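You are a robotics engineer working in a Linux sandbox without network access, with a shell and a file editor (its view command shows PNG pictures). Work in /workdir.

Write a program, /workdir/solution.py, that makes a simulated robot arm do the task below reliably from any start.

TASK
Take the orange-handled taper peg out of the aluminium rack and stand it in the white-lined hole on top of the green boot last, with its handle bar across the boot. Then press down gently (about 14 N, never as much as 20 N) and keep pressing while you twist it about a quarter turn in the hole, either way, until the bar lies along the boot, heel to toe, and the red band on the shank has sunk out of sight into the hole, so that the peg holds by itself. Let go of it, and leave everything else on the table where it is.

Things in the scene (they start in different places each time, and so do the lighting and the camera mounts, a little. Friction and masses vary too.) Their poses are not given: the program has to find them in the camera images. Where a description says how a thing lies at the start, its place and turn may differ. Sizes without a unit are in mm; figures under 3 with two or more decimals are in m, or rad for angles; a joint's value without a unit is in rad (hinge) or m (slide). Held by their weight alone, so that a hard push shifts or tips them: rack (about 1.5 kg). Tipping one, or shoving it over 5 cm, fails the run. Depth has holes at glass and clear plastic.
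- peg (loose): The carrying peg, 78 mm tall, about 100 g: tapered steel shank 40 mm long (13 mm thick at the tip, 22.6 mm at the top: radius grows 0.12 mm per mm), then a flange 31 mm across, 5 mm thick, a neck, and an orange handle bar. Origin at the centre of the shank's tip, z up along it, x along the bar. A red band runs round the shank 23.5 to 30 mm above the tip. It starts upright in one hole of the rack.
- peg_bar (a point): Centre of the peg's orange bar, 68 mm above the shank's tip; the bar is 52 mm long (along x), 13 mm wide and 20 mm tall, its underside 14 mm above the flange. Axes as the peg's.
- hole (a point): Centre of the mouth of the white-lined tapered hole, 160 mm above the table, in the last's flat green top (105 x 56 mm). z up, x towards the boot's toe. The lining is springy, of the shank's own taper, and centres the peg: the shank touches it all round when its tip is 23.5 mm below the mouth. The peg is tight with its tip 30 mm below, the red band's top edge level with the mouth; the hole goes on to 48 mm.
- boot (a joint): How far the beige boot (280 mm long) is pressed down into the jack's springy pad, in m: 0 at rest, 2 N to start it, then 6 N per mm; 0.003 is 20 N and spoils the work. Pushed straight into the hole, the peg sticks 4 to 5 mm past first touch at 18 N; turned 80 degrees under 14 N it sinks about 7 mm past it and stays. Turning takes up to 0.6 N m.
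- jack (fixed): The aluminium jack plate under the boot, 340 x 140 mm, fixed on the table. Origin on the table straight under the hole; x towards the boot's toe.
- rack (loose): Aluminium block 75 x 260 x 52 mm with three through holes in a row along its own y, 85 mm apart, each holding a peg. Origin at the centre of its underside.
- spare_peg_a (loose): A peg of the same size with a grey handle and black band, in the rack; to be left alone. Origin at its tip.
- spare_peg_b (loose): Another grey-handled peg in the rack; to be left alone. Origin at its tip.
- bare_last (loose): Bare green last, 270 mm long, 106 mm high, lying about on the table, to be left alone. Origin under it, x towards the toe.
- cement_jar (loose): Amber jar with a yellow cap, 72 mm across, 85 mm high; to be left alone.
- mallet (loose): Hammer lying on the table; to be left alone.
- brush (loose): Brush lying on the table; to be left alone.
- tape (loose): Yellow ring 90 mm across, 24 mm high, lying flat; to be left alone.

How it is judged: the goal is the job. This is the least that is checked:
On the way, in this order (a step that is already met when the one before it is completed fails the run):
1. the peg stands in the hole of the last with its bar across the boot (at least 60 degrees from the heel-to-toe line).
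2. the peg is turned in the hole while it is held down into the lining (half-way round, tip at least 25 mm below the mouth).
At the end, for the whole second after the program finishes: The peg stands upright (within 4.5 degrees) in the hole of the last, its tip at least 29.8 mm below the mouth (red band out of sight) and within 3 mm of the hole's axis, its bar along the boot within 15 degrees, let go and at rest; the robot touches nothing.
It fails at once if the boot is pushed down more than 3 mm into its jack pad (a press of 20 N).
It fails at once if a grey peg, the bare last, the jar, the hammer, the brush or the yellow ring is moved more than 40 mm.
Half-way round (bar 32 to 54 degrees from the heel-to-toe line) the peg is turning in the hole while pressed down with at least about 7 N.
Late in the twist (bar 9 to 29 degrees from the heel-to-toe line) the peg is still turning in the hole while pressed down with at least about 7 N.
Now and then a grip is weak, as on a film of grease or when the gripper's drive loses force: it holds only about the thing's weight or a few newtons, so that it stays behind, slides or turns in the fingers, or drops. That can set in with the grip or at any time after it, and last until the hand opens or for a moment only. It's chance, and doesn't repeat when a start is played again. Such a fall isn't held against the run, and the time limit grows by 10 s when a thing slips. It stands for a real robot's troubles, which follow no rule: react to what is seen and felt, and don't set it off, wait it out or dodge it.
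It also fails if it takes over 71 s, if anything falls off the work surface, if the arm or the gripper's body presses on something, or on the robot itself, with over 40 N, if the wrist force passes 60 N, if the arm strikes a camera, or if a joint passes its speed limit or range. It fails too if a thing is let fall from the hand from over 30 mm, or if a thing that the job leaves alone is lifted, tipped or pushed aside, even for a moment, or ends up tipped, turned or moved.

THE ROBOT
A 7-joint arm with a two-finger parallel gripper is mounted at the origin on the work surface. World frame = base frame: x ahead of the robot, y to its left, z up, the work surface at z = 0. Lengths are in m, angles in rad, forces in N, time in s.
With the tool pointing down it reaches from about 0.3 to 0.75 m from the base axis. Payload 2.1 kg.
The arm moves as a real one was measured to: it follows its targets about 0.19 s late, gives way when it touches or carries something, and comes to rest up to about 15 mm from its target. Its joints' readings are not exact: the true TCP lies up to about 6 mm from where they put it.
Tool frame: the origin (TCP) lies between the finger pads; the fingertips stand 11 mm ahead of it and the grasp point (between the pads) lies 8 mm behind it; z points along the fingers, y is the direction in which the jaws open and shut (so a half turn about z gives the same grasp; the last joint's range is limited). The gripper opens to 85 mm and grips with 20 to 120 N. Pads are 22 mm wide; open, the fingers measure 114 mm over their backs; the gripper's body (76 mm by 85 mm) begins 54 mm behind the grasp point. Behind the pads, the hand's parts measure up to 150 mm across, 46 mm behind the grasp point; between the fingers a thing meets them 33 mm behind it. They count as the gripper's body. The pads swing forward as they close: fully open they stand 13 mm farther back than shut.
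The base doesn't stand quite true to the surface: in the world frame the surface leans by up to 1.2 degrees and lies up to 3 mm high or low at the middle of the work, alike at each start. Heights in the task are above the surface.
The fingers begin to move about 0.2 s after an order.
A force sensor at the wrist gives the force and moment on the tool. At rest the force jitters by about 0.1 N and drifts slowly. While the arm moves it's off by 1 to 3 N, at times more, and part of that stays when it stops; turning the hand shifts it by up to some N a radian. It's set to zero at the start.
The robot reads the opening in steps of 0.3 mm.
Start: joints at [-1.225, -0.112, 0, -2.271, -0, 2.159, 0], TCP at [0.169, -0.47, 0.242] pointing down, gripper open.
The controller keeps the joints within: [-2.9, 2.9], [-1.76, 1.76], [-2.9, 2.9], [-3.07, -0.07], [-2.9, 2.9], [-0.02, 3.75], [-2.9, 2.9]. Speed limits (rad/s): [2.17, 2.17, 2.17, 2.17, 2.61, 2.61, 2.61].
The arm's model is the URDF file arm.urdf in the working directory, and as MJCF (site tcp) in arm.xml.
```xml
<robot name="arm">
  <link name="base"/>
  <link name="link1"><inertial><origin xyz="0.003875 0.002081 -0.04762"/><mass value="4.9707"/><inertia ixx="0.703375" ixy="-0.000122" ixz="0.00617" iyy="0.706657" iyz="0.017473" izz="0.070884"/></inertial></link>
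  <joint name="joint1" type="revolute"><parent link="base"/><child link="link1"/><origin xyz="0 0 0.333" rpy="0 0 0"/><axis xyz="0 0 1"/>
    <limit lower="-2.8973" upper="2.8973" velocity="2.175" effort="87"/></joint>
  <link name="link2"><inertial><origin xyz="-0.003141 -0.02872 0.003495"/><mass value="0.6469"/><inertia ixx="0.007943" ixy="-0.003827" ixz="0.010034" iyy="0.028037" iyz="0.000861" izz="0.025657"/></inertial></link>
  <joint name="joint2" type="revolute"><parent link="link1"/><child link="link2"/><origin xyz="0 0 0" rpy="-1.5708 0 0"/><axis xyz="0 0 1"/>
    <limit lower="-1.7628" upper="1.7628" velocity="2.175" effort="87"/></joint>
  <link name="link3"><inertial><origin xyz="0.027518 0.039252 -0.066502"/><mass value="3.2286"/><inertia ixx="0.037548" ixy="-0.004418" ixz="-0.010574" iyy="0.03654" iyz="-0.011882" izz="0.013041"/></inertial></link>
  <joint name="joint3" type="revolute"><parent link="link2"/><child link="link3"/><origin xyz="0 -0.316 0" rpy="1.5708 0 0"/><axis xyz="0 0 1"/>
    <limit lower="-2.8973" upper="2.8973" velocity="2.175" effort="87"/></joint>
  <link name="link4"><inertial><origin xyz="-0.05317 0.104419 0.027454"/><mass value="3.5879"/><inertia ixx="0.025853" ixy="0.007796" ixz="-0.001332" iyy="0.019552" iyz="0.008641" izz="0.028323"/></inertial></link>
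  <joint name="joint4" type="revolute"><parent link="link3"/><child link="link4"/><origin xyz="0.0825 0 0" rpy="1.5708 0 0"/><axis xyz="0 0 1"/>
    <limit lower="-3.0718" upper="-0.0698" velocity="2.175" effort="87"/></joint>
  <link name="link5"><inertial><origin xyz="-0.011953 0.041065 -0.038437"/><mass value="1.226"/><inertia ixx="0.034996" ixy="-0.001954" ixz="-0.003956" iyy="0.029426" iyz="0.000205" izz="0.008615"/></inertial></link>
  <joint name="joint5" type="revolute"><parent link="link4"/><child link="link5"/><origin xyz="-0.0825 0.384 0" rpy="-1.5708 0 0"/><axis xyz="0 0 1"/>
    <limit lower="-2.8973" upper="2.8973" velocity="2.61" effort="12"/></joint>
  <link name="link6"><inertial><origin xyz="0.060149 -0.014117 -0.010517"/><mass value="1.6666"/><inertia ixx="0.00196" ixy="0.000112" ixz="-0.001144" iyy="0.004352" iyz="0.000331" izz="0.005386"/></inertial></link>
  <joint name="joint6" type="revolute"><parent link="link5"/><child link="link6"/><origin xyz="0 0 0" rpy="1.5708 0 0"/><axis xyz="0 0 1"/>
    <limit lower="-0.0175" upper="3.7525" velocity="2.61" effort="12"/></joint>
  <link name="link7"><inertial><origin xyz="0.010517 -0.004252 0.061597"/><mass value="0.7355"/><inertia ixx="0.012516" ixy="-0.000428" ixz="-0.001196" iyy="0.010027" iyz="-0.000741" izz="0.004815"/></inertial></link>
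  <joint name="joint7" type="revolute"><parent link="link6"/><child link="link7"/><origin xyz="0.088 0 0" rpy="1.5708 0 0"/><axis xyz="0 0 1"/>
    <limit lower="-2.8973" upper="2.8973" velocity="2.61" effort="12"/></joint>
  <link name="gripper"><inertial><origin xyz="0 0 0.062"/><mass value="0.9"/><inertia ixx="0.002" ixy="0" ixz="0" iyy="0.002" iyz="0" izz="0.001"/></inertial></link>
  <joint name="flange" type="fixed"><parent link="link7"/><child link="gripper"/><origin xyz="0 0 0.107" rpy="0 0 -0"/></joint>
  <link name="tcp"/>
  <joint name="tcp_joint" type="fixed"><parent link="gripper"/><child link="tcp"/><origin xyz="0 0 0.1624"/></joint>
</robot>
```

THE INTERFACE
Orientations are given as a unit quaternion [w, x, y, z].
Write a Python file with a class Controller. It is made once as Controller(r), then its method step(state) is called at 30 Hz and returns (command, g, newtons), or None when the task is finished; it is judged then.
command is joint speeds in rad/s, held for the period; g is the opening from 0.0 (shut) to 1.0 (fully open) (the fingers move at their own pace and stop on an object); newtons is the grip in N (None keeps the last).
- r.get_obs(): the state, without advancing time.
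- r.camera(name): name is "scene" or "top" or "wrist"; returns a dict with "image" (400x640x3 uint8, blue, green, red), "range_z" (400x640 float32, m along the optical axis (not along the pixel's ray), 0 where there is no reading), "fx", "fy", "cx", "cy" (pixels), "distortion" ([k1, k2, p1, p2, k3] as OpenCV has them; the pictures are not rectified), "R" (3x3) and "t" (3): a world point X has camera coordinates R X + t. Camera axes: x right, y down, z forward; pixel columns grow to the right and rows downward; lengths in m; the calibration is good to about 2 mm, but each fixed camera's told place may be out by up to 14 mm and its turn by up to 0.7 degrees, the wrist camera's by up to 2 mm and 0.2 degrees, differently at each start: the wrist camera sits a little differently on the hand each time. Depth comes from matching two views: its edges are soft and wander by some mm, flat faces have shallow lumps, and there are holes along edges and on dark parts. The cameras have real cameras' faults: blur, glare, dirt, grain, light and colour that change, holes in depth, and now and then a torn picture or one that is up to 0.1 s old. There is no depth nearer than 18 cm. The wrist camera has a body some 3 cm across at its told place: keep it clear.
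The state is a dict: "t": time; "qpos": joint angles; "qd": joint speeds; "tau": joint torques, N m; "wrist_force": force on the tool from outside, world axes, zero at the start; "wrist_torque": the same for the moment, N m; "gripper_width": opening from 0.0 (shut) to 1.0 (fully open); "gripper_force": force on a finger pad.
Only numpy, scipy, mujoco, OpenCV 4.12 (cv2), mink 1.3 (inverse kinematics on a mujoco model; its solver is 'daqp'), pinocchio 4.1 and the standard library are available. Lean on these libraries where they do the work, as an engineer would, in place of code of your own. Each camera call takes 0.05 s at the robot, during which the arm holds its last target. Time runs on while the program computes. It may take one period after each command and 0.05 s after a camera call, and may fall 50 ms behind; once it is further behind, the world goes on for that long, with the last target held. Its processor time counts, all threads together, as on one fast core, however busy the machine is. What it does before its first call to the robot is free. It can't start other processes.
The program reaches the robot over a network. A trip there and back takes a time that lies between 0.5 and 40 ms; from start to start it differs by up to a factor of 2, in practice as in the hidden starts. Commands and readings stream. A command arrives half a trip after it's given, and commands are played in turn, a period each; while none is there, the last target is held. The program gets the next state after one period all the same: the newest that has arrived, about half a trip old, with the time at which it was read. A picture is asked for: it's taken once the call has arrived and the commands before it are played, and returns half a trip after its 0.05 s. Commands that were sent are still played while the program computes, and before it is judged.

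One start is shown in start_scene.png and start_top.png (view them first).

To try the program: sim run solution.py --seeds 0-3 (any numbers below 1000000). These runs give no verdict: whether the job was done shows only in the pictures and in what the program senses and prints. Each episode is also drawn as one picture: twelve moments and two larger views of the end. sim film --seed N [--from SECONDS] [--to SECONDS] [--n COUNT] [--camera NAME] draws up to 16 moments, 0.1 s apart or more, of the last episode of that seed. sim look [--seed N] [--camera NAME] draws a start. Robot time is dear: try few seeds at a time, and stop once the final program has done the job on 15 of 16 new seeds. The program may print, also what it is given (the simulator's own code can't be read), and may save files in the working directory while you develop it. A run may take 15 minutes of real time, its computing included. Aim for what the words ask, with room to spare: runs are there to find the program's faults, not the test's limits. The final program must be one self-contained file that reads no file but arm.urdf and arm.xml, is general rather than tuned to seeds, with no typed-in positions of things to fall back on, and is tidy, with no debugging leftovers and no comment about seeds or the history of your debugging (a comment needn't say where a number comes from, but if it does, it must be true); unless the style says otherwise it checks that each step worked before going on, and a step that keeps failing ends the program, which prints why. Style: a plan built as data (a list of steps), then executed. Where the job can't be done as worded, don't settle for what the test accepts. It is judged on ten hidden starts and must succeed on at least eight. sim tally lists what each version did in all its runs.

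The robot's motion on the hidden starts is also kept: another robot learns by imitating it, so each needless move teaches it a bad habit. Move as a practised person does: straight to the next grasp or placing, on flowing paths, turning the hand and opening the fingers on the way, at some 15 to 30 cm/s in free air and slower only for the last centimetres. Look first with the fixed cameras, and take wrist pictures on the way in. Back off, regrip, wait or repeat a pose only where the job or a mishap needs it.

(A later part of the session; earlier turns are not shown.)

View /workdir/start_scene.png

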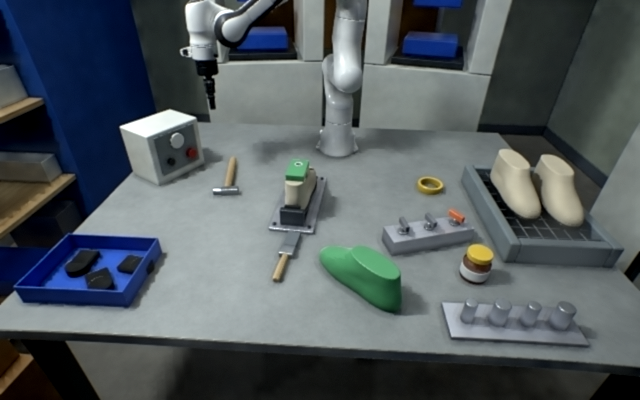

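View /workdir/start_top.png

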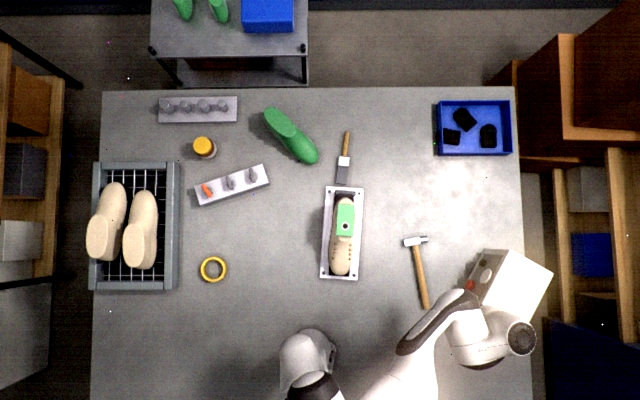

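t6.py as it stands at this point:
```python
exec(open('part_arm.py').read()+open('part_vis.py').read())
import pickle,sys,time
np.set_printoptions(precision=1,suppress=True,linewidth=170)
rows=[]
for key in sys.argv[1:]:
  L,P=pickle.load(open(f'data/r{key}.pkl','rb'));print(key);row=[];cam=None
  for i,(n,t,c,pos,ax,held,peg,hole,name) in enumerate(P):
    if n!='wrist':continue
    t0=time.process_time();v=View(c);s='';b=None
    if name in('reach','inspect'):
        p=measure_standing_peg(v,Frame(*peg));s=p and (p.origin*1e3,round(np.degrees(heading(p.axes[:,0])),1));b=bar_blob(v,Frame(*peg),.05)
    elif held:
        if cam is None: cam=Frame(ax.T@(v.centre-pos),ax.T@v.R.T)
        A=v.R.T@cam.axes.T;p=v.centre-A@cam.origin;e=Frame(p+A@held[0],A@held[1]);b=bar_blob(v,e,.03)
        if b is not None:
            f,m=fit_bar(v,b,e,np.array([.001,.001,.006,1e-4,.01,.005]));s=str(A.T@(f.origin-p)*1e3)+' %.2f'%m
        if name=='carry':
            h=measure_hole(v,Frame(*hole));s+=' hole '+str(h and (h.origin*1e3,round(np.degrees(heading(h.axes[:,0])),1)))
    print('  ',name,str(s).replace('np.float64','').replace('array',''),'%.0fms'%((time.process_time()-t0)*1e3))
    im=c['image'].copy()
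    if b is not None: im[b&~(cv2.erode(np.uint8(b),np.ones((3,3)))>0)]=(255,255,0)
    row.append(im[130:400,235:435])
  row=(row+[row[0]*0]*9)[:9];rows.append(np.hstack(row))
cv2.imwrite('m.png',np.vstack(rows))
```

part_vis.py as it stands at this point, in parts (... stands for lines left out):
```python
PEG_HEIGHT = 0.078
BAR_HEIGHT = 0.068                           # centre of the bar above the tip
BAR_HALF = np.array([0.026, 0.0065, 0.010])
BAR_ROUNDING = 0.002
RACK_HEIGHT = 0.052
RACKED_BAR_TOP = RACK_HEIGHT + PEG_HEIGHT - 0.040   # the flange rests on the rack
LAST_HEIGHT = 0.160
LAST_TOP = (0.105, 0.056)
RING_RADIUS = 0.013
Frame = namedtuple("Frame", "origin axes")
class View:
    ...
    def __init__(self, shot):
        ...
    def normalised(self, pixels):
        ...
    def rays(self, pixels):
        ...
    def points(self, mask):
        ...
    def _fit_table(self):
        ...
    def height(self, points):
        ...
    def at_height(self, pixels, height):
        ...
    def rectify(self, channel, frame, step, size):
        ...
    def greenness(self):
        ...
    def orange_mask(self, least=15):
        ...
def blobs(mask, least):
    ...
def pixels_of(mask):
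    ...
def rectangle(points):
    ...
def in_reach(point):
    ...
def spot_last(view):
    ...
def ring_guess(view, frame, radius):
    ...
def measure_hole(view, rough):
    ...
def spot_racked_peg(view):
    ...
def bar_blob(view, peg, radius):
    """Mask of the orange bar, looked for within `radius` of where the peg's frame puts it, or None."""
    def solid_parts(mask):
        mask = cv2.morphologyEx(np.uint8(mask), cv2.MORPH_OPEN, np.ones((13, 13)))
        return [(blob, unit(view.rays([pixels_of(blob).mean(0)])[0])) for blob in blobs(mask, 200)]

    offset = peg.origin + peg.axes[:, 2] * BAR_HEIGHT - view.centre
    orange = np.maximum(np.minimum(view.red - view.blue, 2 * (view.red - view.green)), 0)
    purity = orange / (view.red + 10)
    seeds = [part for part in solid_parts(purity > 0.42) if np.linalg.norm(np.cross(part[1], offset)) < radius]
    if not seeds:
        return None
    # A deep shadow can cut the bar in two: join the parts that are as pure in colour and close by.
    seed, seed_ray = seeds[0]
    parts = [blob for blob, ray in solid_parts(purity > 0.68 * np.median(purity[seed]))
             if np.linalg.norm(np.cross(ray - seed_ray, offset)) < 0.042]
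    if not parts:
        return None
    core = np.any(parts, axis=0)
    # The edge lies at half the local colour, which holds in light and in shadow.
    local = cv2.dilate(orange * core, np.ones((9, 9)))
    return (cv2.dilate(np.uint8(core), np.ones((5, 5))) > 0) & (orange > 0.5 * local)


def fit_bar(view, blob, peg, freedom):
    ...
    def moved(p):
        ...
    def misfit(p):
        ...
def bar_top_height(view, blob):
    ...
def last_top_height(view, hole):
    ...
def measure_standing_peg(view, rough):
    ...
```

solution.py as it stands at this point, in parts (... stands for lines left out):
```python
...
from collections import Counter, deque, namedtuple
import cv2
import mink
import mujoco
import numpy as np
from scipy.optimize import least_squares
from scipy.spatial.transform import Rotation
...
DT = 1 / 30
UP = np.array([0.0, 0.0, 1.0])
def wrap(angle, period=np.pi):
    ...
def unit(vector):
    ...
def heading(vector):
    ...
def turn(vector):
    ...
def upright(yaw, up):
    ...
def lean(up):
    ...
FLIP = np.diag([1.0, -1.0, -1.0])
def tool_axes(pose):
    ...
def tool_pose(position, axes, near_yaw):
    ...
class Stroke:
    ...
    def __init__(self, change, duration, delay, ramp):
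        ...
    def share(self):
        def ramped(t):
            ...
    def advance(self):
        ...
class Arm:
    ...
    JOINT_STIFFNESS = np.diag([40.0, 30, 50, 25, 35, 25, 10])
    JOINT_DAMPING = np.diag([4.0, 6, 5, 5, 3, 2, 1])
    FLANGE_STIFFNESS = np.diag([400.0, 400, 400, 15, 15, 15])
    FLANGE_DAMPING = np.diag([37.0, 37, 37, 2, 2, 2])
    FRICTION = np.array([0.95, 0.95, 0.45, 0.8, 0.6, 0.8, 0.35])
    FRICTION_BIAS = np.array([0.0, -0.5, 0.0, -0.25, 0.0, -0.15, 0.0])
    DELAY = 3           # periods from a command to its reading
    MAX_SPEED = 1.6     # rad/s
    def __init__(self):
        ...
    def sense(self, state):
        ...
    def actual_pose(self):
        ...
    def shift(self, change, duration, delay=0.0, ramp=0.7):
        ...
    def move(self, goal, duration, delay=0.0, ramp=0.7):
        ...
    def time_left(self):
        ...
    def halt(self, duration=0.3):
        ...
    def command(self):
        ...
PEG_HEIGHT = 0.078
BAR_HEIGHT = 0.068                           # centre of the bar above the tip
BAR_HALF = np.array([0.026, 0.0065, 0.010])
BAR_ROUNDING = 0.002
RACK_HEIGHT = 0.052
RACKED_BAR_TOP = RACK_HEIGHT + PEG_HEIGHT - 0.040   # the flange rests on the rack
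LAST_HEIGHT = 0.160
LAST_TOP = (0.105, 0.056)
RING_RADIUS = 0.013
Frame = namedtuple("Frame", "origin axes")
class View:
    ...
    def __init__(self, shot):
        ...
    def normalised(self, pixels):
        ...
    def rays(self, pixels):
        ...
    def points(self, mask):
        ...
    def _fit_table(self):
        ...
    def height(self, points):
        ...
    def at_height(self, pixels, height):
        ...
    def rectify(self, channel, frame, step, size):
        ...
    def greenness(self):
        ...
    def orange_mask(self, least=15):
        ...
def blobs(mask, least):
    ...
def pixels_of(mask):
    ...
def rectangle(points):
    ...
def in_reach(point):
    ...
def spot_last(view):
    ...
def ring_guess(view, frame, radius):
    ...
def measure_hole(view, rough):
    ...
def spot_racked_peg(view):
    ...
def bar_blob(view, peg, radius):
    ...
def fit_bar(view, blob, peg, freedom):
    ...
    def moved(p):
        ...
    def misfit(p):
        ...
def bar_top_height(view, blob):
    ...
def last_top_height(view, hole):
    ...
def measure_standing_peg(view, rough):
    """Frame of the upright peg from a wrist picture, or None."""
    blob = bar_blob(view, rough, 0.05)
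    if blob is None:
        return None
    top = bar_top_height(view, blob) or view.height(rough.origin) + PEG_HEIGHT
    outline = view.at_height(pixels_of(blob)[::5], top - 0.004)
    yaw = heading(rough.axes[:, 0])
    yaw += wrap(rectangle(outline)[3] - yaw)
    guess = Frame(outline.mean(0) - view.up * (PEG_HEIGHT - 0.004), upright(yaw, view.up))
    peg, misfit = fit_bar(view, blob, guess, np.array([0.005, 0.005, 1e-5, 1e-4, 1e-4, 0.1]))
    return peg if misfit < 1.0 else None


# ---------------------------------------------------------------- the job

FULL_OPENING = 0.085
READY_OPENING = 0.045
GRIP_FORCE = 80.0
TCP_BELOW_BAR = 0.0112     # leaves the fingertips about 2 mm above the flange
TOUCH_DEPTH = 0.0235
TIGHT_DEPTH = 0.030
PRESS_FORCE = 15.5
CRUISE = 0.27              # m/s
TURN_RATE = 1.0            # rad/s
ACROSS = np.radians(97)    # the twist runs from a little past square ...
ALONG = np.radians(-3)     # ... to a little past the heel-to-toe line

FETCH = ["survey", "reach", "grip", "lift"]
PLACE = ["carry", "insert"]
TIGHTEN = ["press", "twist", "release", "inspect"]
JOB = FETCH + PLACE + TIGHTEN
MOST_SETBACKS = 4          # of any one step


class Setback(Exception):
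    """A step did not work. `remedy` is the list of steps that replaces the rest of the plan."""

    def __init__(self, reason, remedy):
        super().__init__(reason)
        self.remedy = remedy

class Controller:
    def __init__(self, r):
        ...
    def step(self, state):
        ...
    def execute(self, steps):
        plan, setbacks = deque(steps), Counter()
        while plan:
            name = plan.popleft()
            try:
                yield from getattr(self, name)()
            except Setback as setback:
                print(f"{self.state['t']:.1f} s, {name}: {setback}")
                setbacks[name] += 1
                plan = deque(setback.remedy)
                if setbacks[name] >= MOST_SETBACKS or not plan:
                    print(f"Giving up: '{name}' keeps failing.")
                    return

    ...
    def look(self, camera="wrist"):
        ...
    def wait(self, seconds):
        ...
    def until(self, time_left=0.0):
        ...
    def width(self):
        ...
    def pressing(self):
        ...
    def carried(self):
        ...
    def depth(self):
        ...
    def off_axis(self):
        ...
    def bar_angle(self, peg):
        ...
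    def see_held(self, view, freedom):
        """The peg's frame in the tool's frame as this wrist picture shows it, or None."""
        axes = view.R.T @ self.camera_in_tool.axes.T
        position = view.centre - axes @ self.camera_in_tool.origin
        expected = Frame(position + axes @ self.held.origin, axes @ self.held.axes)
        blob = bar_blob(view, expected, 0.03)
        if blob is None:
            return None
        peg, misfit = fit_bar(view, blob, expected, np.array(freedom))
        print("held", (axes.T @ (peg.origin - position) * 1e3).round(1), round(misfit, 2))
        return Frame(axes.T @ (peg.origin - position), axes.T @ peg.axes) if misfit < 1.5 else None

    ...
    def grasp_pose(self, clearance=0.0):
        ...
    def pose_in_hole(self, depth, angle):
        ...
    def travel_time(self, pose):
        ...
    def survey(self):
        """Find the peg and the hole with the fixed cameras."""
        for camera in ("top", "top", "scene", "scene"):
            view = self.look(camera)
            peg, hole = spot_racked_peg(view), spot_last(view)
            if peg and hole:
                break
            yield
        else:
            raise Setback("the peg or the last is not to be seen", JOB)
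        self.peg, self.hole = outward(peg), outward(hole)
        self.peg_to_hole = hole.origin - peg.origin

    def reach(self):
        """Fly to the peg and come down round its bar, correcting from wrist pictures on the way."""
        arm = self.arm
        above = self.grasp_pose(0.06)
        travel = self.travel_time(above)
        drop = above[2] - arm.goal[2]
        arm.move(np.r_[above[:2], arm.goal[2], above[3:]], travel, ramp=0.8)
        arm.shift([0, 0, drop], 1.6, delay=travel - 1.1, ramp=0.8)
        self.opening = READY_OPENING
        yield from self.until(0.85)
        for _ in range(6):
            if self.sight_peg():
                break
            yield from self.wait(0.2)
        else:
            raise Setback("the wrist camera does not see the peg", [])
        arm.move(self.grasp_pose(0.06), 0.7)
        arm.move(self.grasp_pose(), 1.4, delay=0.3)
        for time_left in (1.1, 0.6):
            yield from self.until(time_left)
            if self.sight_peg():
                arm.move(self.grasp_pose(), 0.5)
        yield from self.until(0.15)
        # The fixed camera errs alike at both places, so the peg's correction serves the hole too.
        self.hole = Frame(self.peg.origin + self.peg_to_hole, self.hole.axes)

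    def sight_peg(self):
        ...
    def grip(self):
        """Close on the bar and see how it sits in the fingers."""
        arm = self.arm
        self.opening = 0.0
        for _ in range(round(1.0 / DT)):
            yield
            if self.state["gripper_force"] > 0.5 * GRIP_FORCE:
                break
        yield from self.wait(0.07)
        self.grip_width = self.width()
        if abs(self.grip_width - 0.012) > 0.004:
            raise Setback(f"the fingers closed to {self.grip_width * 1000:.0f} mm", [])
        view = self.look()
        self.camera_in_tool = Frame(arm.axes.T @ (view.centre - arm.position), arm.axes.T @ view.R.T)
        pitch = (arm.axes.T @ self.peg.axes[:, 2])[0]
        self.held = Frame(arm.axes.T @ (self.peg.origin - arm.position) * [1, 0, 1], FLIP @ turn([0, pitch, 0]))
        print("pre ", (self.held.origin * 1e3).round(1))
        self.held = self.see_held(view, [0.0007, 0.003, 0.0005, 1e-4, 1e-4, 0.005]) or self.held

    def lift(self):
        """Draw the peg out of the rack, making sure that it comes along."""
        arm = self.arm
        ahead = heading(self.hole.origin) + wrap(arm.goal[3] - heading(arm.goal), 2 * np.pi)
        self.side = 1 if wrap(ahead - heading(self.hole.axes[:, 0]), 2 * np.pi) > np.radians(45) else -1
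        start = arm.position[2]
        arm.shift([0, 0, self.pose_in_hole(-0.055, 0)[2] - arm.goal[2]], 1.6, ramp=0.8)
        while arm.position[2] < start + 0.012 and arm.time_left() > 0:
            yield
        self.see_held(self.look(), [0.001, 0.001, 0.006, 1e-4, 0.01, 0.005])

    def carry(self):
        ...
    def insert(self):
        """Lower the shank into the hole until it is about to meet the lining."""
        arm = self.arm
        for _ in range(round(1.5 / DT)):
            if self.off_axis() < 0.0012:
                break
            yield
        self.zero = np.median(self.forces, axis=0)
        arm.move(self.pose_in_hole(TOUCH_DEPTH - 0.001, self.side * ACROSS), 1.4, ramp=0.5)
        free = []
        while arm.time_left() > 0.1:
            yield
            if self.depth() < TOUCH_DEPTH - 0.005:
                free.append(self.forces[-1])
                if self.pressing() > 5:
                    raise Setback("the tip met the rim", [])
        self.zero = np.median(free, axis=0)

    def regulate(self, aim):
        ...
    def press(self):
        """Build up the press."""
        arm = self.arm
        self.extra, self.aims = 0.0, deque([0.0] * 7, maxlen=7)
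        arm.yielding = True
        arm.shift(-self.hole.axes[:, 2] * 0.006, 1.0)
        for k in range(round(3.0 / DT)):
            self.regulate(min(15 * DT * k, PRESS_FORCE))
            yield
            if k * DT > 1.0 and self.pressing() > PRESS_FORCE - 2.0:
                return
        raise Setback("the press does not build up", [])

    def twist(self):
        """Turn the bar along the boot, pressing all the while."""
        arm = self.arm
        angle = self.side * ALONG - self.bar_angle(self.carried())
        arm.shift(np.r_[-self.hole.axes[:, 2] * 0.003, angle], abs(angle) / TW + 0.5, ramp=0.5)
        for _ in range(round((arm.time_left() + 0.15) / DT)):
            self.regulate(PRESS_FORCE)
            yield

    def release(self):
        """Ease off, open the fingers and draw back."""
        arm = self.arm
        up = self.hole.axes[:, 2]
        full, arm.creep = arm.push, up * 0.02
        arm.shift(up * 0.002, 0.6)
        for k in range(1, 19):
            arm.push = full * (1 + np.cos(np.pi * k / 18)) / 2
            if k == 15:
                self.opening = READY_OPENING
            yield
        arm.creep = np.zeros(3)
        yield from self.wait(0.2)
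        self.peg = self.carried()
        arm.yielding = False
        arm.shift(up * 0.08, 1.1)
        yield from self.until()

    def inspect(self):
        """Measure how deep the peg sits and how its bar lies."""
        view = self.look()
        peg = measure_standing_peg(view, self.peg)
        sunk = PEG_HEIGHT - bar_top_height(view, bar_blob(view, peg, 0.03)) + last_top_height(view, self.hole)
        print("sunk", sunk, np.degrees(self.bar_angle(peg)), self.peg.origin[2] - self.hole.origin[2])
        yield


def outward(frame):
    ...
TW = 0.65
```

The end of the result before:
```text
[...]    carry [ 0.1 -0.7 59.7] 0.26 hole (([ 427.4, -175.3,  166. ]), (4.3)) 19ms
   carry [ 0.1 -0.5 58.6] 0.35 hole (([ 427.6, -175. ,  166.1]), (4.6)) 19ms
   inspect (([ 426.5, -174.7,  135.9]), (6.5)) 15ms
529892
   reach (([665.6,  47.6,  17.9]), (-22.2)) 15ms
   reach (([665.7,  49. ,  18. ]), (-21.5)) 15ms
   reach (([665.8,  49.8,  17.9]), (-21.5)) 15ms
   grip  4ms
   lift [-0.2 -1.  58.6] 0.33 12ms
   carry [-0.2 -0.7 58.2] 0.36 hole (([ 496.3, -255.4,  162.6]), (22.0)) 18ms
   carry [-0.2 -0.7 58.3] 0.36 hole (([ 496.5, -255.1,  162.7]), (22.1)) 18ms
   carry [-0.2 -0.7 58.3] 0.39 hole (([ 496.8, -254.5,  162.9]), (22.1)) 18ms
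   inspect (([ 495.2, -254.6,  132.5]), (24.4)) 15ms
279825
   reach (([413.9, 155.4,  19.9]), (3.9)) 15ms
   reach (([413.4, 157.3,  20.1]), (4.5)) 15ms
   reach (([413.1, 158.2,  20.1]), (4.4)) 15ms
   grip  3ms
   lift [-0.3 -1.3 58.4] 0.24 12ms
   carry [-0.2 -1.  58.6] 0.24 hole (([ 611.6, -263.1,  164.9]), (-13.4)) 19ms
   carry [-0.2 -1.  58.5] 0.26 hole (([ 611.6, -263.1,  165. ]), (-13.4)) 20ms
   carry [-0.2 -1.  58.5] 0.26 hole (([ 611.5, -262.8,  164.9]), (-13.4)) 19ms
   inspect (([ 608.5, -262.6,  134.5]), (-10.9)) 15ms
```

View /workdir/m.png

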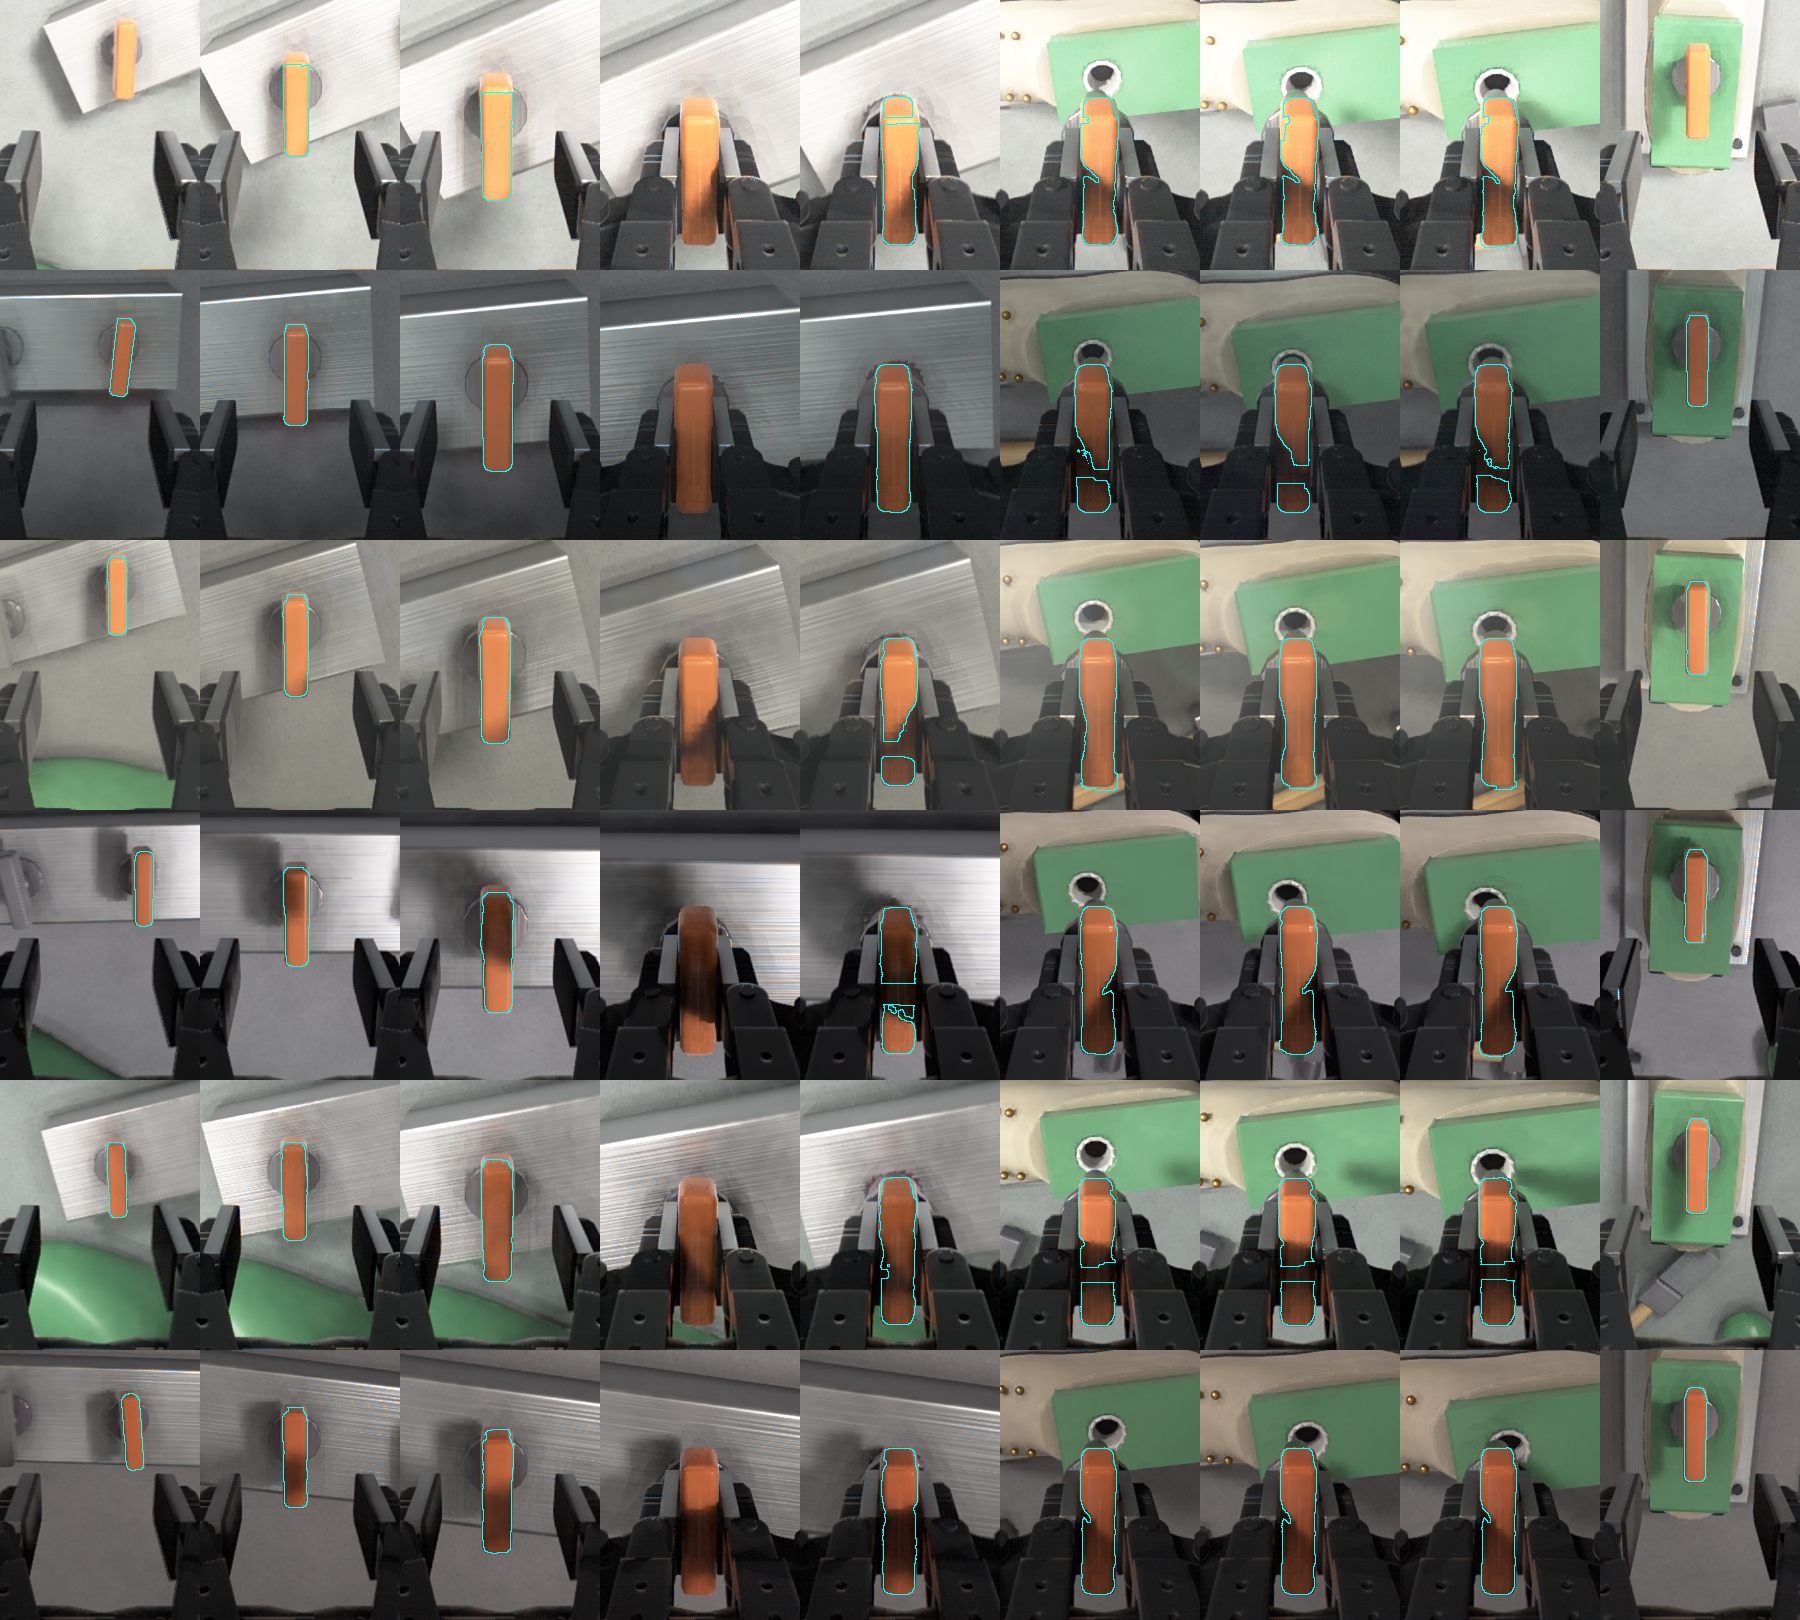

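```bash
cd /workdir; python - <<'E'
s=open('part_vis.py').read()
s=s.replace('''    orange = np.maximum(np.minimum(view.red - view.blue, 2 * (view.red - view.green)), 0)
''','''    overexposed = np.clip((view.red - 215) / 35, 0, 1)
    orange = np.maximum(np.minimum(view.red - view.blue, (2 + 2 * overexposed) * (view.red - view.green)), 0)
''')
s=s.replace('''    seeds = [part for part in solid_parts(purity > 0.42) if np.linalg.norm(np.cross(part[1], offset)) < radius]
    if not seeds:
        return None
''','''    for least in (0.42, 0.25):
        near = [part for part in solid_parts(purity > least) if np.linalg.norm(np.cross(part[1], offset)) < radius]
        if near:
            break
    else:
        return None
''').replace("seed, seed_ray = seeds[0]","main, main_ray = near[0]").replace("purity[seed]","purity[main]").replace("seed_ray","main_ray")
open('part_vis.py','w').write(s)
E
OMP_NUM_THREADS=1 python t6.py 435200 276423 | head -20
cat > part_ctl.py <<'E'


# ---------------------------------------------------------------- the job

FULL_OPENING = 0.085
READY_OPENING = 0.045
GRIP_FORCE = 80.0
TCP_BELOW_BAR = 0.011      # leaves the fingertips 2 mm above the flange
TOUCH_DEPTH = 0.0235
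TIGHT_DEPTH = 0.030
PRESS_FORCE = 16.0         # on the boot: 15 N from the hand and the peg's own weight
CRUISE = 0.27              # m/s
TURN_RATE = 1.0            # rad/s in free air
TWIST_RATE = 0.7           # rad/s in the hole
ACROSS = np.radians(105)   # the twist runs from a little past square ...
ALONG = np.radians(-5)     # ... to a little past the heel-to-toe line
# Where to aim, in the peg's axes, after the tip has met the rim so many times.
RIM_SEARCH = np.array([[0, 0, 0], [0, 0, 0], [1, 0, 0], [-1, 0, 0], [0, 1, 0], [0, -1, 0]]) * 0.0025

FETCH = ["reach", "descend", "grip", "lift"]
PLACE = ["carry", "align", "insert"]
TIGHTEN = ["press", "twist", "release", "inspect"]
JOB = ["survey"] + FETCH + PLACE + TIGHTEN
RETAKE = ["put_back"] + FETCH + PLACE + TIGHTEN
REALIGN = ["back_off", "align", "insert"] + TIGHTEN
LET_GO = ["release", "inspect"]
RETIGHTEN = ["descend", "grip"] + TIGHTEN
RECOVER = ["search"]
MOST_SETBACKS = len(RIM_SEARCH)   # of any one step


class Setback(Exception):
    """A step did not work. `remedy` is the list of steps that replaces the rest of the plan."""

    def __init__(self, reason, remedy):
        super().__init__(reason)
        self.remedy = remedy


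def outward(frame):
    """The upright frame or its half turn, whichever has x pointing away from the robot."""
    bearing = heading(frame.origin)
    return Frame(frame.origin, upright(bearing + wrap(heading(frame.axes[:, 0]) - bearing), frame.axes[:, 2]))


def latest(sightings):
    """The newest sighting, at the median height of all: a stale picture in a descent errs in height."""
    newest = sightings[-1]
    return Frame(np.r_[newest.origin[:2], np.median([s.origin[2] for s in sightings])], newest.axes)


class Controller:
    def __init__(self, r):
        self.robot = r
        self.arm = Arm()
        self.opening = FULL_OPENING
        self.peg = None            # frame of the peg where it stands
        self.held = None           # frame of the peg in the tool's frame
        self.hole = None           # frame of the hole's mouth, x along the boot
        self.in_hole = False
        self.side = 1              # the side of the boot's line on which the twist starts
        self.forces = deque(maxlen=15)
        self.zero = np.zeros(3)
        self.setbacks = Counter()
        self.routine = self.execute(JOB)

    def step(self, state):
        self.state = state
        self.arm.sense(state)
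        self.forces.append(np.array(state["wrist_force"]))
        if next(self.routine, "finished") == "finished":
            return None
        return self.arm.command(), self.opening / FULL_OPENING, GRIP_FORCE

    def execute(self, steps):
        plan = deque(steps)
        while plan:
            name = plan.popleft()
            try:
                yield from getattr(self, name)()
            except Setback as setback:
                print(f"{self.state['t']:.1f} s, {name}: {setback}")
                self.setbacks[name] += 1
                plan = deque(setback.remedy)
                if self.setbacks[name] >= MOST_SETBACKS or not plan:
                    print(f"Giving up at '{name}': {setback}")
                    self.arm.halt()
                    yield from self.until()
                    return

    # ------------------------------------------------------------ senses

    def look(self, camera="wrist"):
        return View(self.robot.camera(camera))

    def wait(self, seconds):
        for _ in range(round(seconds / DT)):
            yield

    def until(self, time_left=0.0):
        while self.arm.time_left() > time_left:
            yield

    def holding_until(self, time_left=0.0):
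        while self.arm.time_left() > time_left:
            yield
            self.check_holding()

    def width(self):
        return self.state["gripper_width"] * FULL_OPENING

    def check_holding(self):
        if self.width() < 0.5 * self.grip_width:
            raise Setback("the peg has left the fingers", RECOVER)

    def check_firm(self):
        if abs(self.width() - self.grip_width) > 0.0025 or self.state["gripper_force"] < 0.2 * GRIP_FORCE:
            raise Setback("the grip has given way", LET_GO)

    def pressing(self):
        return (np.mean(list(self.forces)[-3:], axis=0) - self.zero) @ self.hole.axes[:, 2]

    def carried(self):
        arm = self.arm
        return Frame(arm.position + arm.axes @ self.held.origin, arm.axes @ self.held.axes)

    def depth(self):
        return (self.hole.origin - self.carried().origin) @ self.hole.axes[:, 2]

    def off_axis(self):
        return np.linalg.norm(np.cross(self.hole.origin + self.aim_offset() - self.carried().origin, self.hole.axes[:, 2]))

    def bar_angle(self, peg):
        """Angle of the bar from the heel-to-toe line."""
        return heading(self.hole.axes.T @ peg.axes[:, 0])

    def see_held(self, view, freedom):
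        """The peg's frame in the tool's frame as this wrist picture shows it, or None."""
        axes = view.R.T @ self.camera_in_tool.axes.T
        position = view.centre - axes @ self.camera_in_tool.origin
        expected = Frame(position + axes @ self.held.origin, axes @ self.held.axes)
        blob = bar_blob(view, expected, 0.035)
        if blob is None:
            return None
        peg, misfit = fit_bar(view, blob, expected, np.array(freedom))
        print("held", (axes.T @ (peg.origin - position) * 1e3).round(1), round(misfit, 2))  #DEV
        return Frame(axes.T @ (peg.origin - position), axes.T @ peg.axes) if misfit < 0.8 else None

    def slipped(self, view):
        """Whether the peg has moved in the fingers; if so, its place there is brought up to date."""
        held = self.see_held(view, [0.001, 0.001, 0.008, 1e-4, 0.01, 0.005])
        if held is None or np.linalg.norm(held.origin - self.held.origin) < 0.003:
            return False
        self.held = held
        return True

    # ------------------------------------------------------------ poses

    def grasp_pose(self, clearance=0.0):
        position = self.peg.origin + self.peg.axes[:, 2] * (BAR_HEIGHT - TCP_BELOW_BAR + clearance)
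        return tool_pose(position, self.peg.axes @ FLIP, self.arm.goal[3])

    def aim_offset(self):
        return self.hole.axes @ turn(self.side * ACROSS * UP) @ RIM_SEARCH[self.setbacks["insert"] % len(RIM_SEARCH)]

    def pose_in_hole(self, depth):
        """Pose that has the held peg's tip at this depth, with the bar across the boot."""
        axes = self.hole.axes @ turn(self.side * ACROSS * UP) @ self.held.axes.T
        tip = self.hole.origin + self.aim_offset() - self.hole.axes[:, 2] * depth
        return tool_pose(tip - axes @ self.held.origin, axes, heading(tip))

    def choose_side(self):
        """Twist from the side that needs the least turning of the hand and keeps the wrist in range."""
        now = self.arm.goal

        def cost(side):
            yaw = heading(self.hole.axes[:, 0]) + side * ACROSS
            wrist = yaw - heading(self.hole.origin)
            return abs(yaw - now[3]) + abs(wrist - now[3] + heading(now)) + 100 * (abs(wrist) > 2.7)

        self.side = min((-1, 1), key=cost)

    def travel_time(self, pose):
        change = pose - self.arm.goal
        return max(np.linalg.norm(change[:2]) / CRUISE, np.linalg.norm(change[3:]) / TURN_RATE) + 0.8

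    # ------------------------------------------------------------ steps of the job

    def survey(self):
        """Find the peg and the hole with the fixed cameras."""
        for camera in ("top", "top", "scene"):
            view = self.look(camera)
            peg, hole = spot_racked_peg(view), spot_last(view)
            if peg and hole:
                self.peg, self.hole = outward(peg), outward(hole)
                self.peg_to_hole = hole.origin - peg.origin
                return
            yield
        raise Setback("the peg or the last is not to be seen", JOB)

    def reach(self):
        """Fly to above the peg, opening and turning the hand, until the wrist camera has it."""
        arm = self.arm
        above = self.grasp_pose(0.06)
        travel = self.travel_time(above)
        drop = above[2] - arm.goal[2]
        arm.move(np.r_[above[:2], arm.goal[2], above[3:]], travel, ramp=0.8)
        arm.shift([0, 0, drop], 1.6, delay=max(travel - 1.1, 0.0), ramp=0.8)
        self.opening = READY_OPENING
        yield from self.until(0.85)
        for _ in range(8):
            peg = measure_standing_peg(self.look(), self.peg)
            if peg:
                self.peg = peg
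                return
            yield from self.wait(0.2)
        raise Setback("the wrist camera does not see the peg", RECOVER)

    def descend(self):
        """Come down round the bar, correcting from wrist pictures."""
        arm = self.arm
        lead = min(arm.time_left(), 0.3)
        arm.move(np.r_[self.grasp_pose()[:2], arm.goal[2], self.grasp_pose()[3:]], 0.7)
        arm.move(self.grasp_pose(), 1.4, delay=lead)
        sightings = [self.peg]
        for time_left in (1.1, 0.65):
            yield from self.until(time_left)
            peg = measure_standing_peg(self.look(), self.peg)
            print("peg", peg and (peg.origin * 1e3).round(1))  #DEV
            if peg:
                sightings.append(peg)
                self.peg = latest(sightings)
                arm.move(self.grasp_pose(), 0.5)
        yield from self.until(0.1)
        for _ in range(round(1.0 / DT)):
            if np.linalg.norm(arm.position - arm.goal[:3]) < 0.004:
                break
            yield

    def grip(self):
        """Close on the bar and see how it sits in the fingers."""
        arm = self.arm
        self.opening = 0.0
        for _ in range(round(1.0 / DT)):
            yield
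            arm.yielding = self.width() < 0.025
            if self.state["gripper_force"] > 0.5 * GRIP_FORCE:
                break
        yield from self.wait(0.07)
        self.grip_width = self.width()
        view = self.look()
        self.camera_in_tool = Frame(arm.axes.T @ (view.centre - arm.position), arm.axes.T @ view.R.T)
        pitch = (arm.axes.T @ self.peg.axes[:, 2])[0]
        self.held = Frame(arm.axes.T @ (self.peg.origin - arm.position) * [1, 0, 1], FLIP @ turn([0, pitch, 0]))
        if abs(self.grip_width - 0.0125) > 0.003 or self.state["gripper_force"] < 0.5 * GRIP_FORCE:
            raise Setback(f"a poor grip, {self.grip_width * 1000:.0f} mm wide with {self.state['gripper_force']:.0f} N",
                          LET_GO if self.in_hole else RETAKE)
        self.held = self.see_held(view, [0.0007, 0.003, 0.0005, 1e-4, 1e-4, 0.005]) or self.held

    def lift(self):
        """Draw the peg out of the rack, making sure that it comes along."""
        arm = self.arm
        if self.peg_to_hole is not None:
            # The fixed camera errs alike at both places, so the peg's correction serves the hole too.
            self.hole, self.peg_to_hole = Frame(self.peg.origin + self.peg_to_hole, self.hole.axes), None
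        self.choose_side()
        arm.yielding = False
        start = arm.position[2]
        arm.shift([0, 0, self.pose_in_hole(-0.055)[2] - arm.goal[2]], 1.6, ramp=0.8)
        while arm.position[2] < start + 0.010 and arm.time_left() > 0:
            yield
        if self.slipped(self.look()) or self.state["gripper_force"] < 0.2 * GRIP_FORCE:
            raise Setback("the peg slips in the fingers", RETAKE)

    def carry(self):
        """Bring the peg over the hole, turning its bar across the boot."""
        arm = self.arm
        above = self.pose_in_hole(-0.055)
        travel = self.travel_time(above)
        arm.move(above, travel, delay=0.05, ramp=0.8)
        yield from self.holding_until(0.4)

    def align(self):
        """Sink to just over the mouth, lining the tip up with the hole from wrist pictures."""
        arm = self.arm
        arm.move(self.pose_in_hole(-0.012), 1.3, ramp=0.65)
        sightings = []
        for count in range(1, 8):
            yield from self.wait(0.33)
            self.check_holding()
            view = self.look()
            hole = measure_hole(view, self.hole)
            print("hole", hole and (hole.origin * 1e3).round(1))  #DEV
            if hole:
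                sightings.append(hole)
                self.hole = latest(sightings)
            if self.slipped(view):
                print(f"{self.state['t']:.1f} s, align: the peg has slid in the fingers")
            goal = self.pose_in_hole(-0.012)
            arm.move(goal, 0.3 + min(np.linalg.norm((goal - arm.goal)[:3]) / 0.025, 0.4))
            agreed = len(sightings) > 1 and np.linalg.norm((sightings[-1].origin - sightings[-2].origin)[:2]) < 0.0015
            if count >= 3 and agreed:
                return
        if not sightings:
            raise Setback("the wrist camera does not see the hole", REALIGN)

    def insert(self):
        """Lower the shank into the hole until it is about to meet the lining."""
        arm = self.arm
        for _ in range(round(1.5 / DT)):
            if self.off_axis() < 0.0012:
                break
            yield
        self.zero = np.median(self.forces, axis=0)
        arm.move(self.pose_in_hole(TOUCH_DEPTH - 0.001), 1.55, ramp=0.5)
        free = list(self.forces)
        while arm.time_left() > 0.05:
            yield
            self.check_holding()
            if self.depth() < TOUCH_DEPTH - 0.005:
                free.append(self.forces[-1])
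                if self.pressing() > 4:
                    raise Setback("the tip is stopped short", REALIGN)
        self.zero = np.median(free, axis=0)
        self.in_hole = True
        self.slipped(self.look())
        if self.held.origin[2] > BAR_HEIGHT - TCP_BELOW_BAR + 0.005:
            raise Setback("the peg hangs too low in the fingers to be twisted", LET_GO)

    def regulate(self, aim):
        """One period of pressing down with `aim` newtons, by the wrist sensor."""
        self.check_firm()
        up = self.hole.axes[:, 2]
        error = np.clip(self.aims[0] - self.pressing(), -4, 2)
        self.correction = np.clip(self.correction + 2.5 * DT * error, -6, 4)
        self.aims.append(aim)
        self.arm.push = -up * (0.9 * aim + self.correction)
        self.arm.creep = -up * 0.02

    def press(self):
        """Build up the press."""
        arm = self.arm
        self.correction, self.aims = 0.0, deque([0.0] * 6, maxlen=6)
        arm.yielding = True
        arm.shift(-self.hole.axes[:, 2] * np.clip(TOUCH_DEPTH + 0.005 - self.depth(), 0.002, 0.007), 1.0)
        for k in range(round(3.0 / DT)):
            self.regulate(min(15 * DT * k, PRESS_FORCE))
            yield
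            if k * DT > 1.1 and self.pressing() > PRESS_FORCE - 2.0:
                return
        raise Setback("the press does not build up", LET_GO)

    def twist(self):
        """Turn the bar along the boot, pressing all the while."""
        arm = self.arm
        angle = self.bar_angle(self.carried())
        stops = [self.side * ALONG]
        if abs(angle) < np.radians(25):
            # Too little way is left for the peg to sink any further: swing out and back.
            stops.insert(0, self.side * np.radians(40))
        for stop in stops:
            sink = np.clip(TIGHT_DEPTH + 0.003 - self.depth(), 0, 0.004)
            arm.shift(np.r_[-self.hole.axes[:, 2] * sink, stop - angle], abs(stop - angle) / TWIST_RATE + 0.5, ramp=0.5)
            angle = stop
            for _ in range(round((arm.time_left() + 0.1) / DT)):
                self.regulate(PRESS_FORCE)
                yield

    def release(self):
        """Ease off, open the fingers and draw back."""
        arm = self.arm
        up = self.hole.axes[:, 2]
        arm.halt(0.1)
        if arm.push.any():
            full, arm.creep = arm.push, up * 0.02
            arm.shift(up * 0.002, 0.6)
            for k in range(1, 19):
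                arm.push = full * (1 + np.cos(np.pi * k / 18)) / 2
                if k == 16:
                    self.opening = READY_OPENING
                yield
            arm.push, arm.creep = np.zeros(3), np.zeros(3)
        self.opening = READY_OPENING
        for _ in range(round(1.0 / DT)):
            if self.width() > self.grip_width + 0.005 or self.width() > READY_OPENING - 0.002:
                break
            self.peg = self.carried()
            yield
        arm.yielding = False
        arm.shift(up * 0.08, 1.1)
        yield from self.until()

    def inspect(self):
        """Measure how deep the peg sits and how its bar lies."""
        depths = []
        for _ in range(5):
            view = self.look()
            peg = measure_standing_peg(view, self.peg)
            if peg:
                self.peg = peg
                depths.append(measure_sinking(view, peg, self.hole))
                if len([d for d in depths if d]) == 2:
                    break
            yield
        self.zero = np.median(list(self.forces)[-3:], axis=0) - UP
        if not depths or np.linalg.norm((self.peg.origin - self.hole.origin)[:2]) > 0.01:
            raise Setback("the peg does not stand in the hole", RECOVER)
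        sunk = np.mean([d for d in depths if d] or [(self.hole.origin - self.peg.origin)[2]])
        angle = np.degrees(wrap(self.bar_angle(self.peg)))
        report = f"tip {sunk * 1000:.1f} mm below the mouth, bar {abs(angle):.0f} degrees off the boot's line"
        if sunk < TIGHT_DEPTH or abs(angle) > 10:
            raise Setback(f"not tight yet: {report}", RETIGHTEN)
        print(f"Done at {self.state['t']:.1f} s: {report}.")

    # ------------------------------------------------------------ remedies

    def put_back(self):
        """Set the peg down where it stood in the rack and open the fingers."""
        arm = self.arm
        arm.halt()
        yield from self.until()
        if self.width() > 0.005:
            self.slipped(self.look())
            height = (self.carried().origin - self.peg.origin)[2]
            if height > 0.003:
                arm.shift([0, 0, 0.002 - height], height / 0.08 + 0.5)
                yield from self.until()
        self.opening = READY_OPENING
        yield from self.wait(0.4)
        arm.yielding = False

    def back_off(self):
        """Raise the tip clear of the last, to where the wrist camera sees past it."""
        arm = self.arm
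        arm.halt(0.05)
        arm.shift([0, 0, self.pose_in_hole(-0.04)[2] - arm.goal[2]], 0.8, ramp=0.3)
        yield from self.holding_until(0.1)

    def search(self):
        raise Setback("lost", [])
        yield
E
cat >> part_vis.py <<'E'


def measure_sinking(view, peg, hole):
    """Depth of the peg's tip below the mouth, from the bar's height over the last, or None."""
    bar, last = bar_top_height(view, bar_blob(view, peg, 0.05)), last_top_height(view, hole)
    return bar and last and PEG_HEIGHT - (bar - last) * LAST_HEIGHT / last
E
cat > mk.sh <<'E'
cat part_arm.py part_vis.py part_ctl.py > all.py; grep -v '#DEV' all.py > solution.py; cat all.py part_dev.py > dev.py
E
sh mk.sh; sim run dev.py --seeds 6-11 | tee o.txt | grep -v -E "^    (held|peg|hole) "
```

```text
435200
   reach (([495.3, 203.8,  21. ]), (-26.9)) 24ms
   reach (([494.9, 205.8,  21.5]), (-26.3)) 16ms
   reach (([494.9, 206.6,  21.5]), (-26.1)) 15ms
   grip  4ms
   lift [-0.2 -1.5 58.7] 0.31 14ms
   carry [-0.1 -1.4 58.6] 0.31 hole (([ 493.4, -233.4,  165. ]), (-21.6)) 19ms
   carry [ 0.2 -1.1 59.2] 0.41 hole (([ 493.6, -233.1,  165.1]), (-21.6)) 18ms
   carry [ 0.  -1.1 57.5] 0.31 hole (([ 493.7, -232.7,  165.1]), (-21.6)) 18ms
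   inspect (([ 494.4, -231.1,  135.2]), (-18.6)) 15ms
276423
   reach (([609.6, 235.9,  21.7]), (-58.2)) 15ms
   reach (([608.9, 237.7,  21.9]), (-58.2)) 15ms
   reach (([608.8, 238. ,  21.9]), (-58.1)) 16ms
   grip  4ms
   lift [ 0.5 -1.1 59. ] 0.29 12ms
   carry [ 0.7 -1.4 56.7] 0.43 hole (([ 421.9, -170.2,  165.1]), (-18.0)) 19ms
   carry [ 0.5 -1.3 57.2] 0.31 hole (([ 422.1, -169.8,  165.2]), (-17.7)) 19ms
   carry [ 0.6 -1.4 57.2] 0.47 hole (([ 422.4, -169.5,  165.2]), (-18.0)) 20ms
   inspect (([ 423.1, -167.3,  135.3]), (-15.1)) 16ms
seed 6: ran (19.98 s)
  peaks (forces smoothed over 0.04 s; joint_speed as a share of its limit): {'wrist_N': 15.79, 'joint_speed': 0.39}
  printed:
    Done at 18.6 s: tip 30.5 mm below the mouth, bar 3 degrees off the boot's line.
    log 933765
seed 7: ran (30.19 s)
  peaks (forces smoothed over 0.04 s; joint_speed as a share of its limit): {'wrist_N': 14.75, 'joint_speed': 0.33}
  printed:
    5.8 s, lift: the peg slips in the fingers
    11.3 s, lift: the peg slips in the fingers
    19.6 s, align: the peg has slid in the fingers
    Done at 28.8 s: tip 30.3 mm below the mouth, bar 5 degrees off the boot's line.
    log 455891
seed 8: ran (18.12 s)
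  peaks (forces smoothed over 0.04 s; joint_speed as a share of its limit): {'wrist_N': 15.39, 'joint_speed': 0.29}
  printed:
    Done at 16.8 s: tip 30.5 mm below the mouth, bar 5 degrees off the boot's line.
    log 946661
seed 9: ran (19.92 s)
  peaks (forces smoothed over 0.04 s; joint_speed as a share of its limit): {'wrist_N': 15.27, 'joint_speed': 0.37}
  printed:
    Done at 18.6 s: tip 30.6 mm below the mouth, bar 4 degrees off the boot's line.
    log 645495
seed 10: ran (19.07 s)
  peaks (forces smoothed over 0.04 s; joint_speed as a share of its limit): {'wrist_N': 15.85, 'joint_speed': 0.34}
  printed:
    Done at 17.7 s: tip 30.8 mm below the mouth, bar 5 degrees off the boot's line.
    log 616765
seed 11: ran (19.12 s)
  peaks (forces smoothed over 0.04 s; joint_speed as a share of its limit): {'wrist_N': 15.89, 'joint_speed': 0.37}
  printed:
    Done at 17.8 s: tip 30.5 mm below the mouth, bar 5 degrees off the boot's line.
    log 264671
seed 6 drawn, picture: /workdir/pics/film_24_6.png
seed 7 drawn, picture: /workdir/pics/film_24_7.png
seed 8 drawn, picture: /workdir/pics/film_24_8.png
seed 9 drawn, picture: /workdir/pics/film_24_9.png
seed 10 drawn, picture: /workdir/pics/film_24_10.png
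seed 11 drawn, picture: /workdir/pics/film_24_11.png
6 run
```

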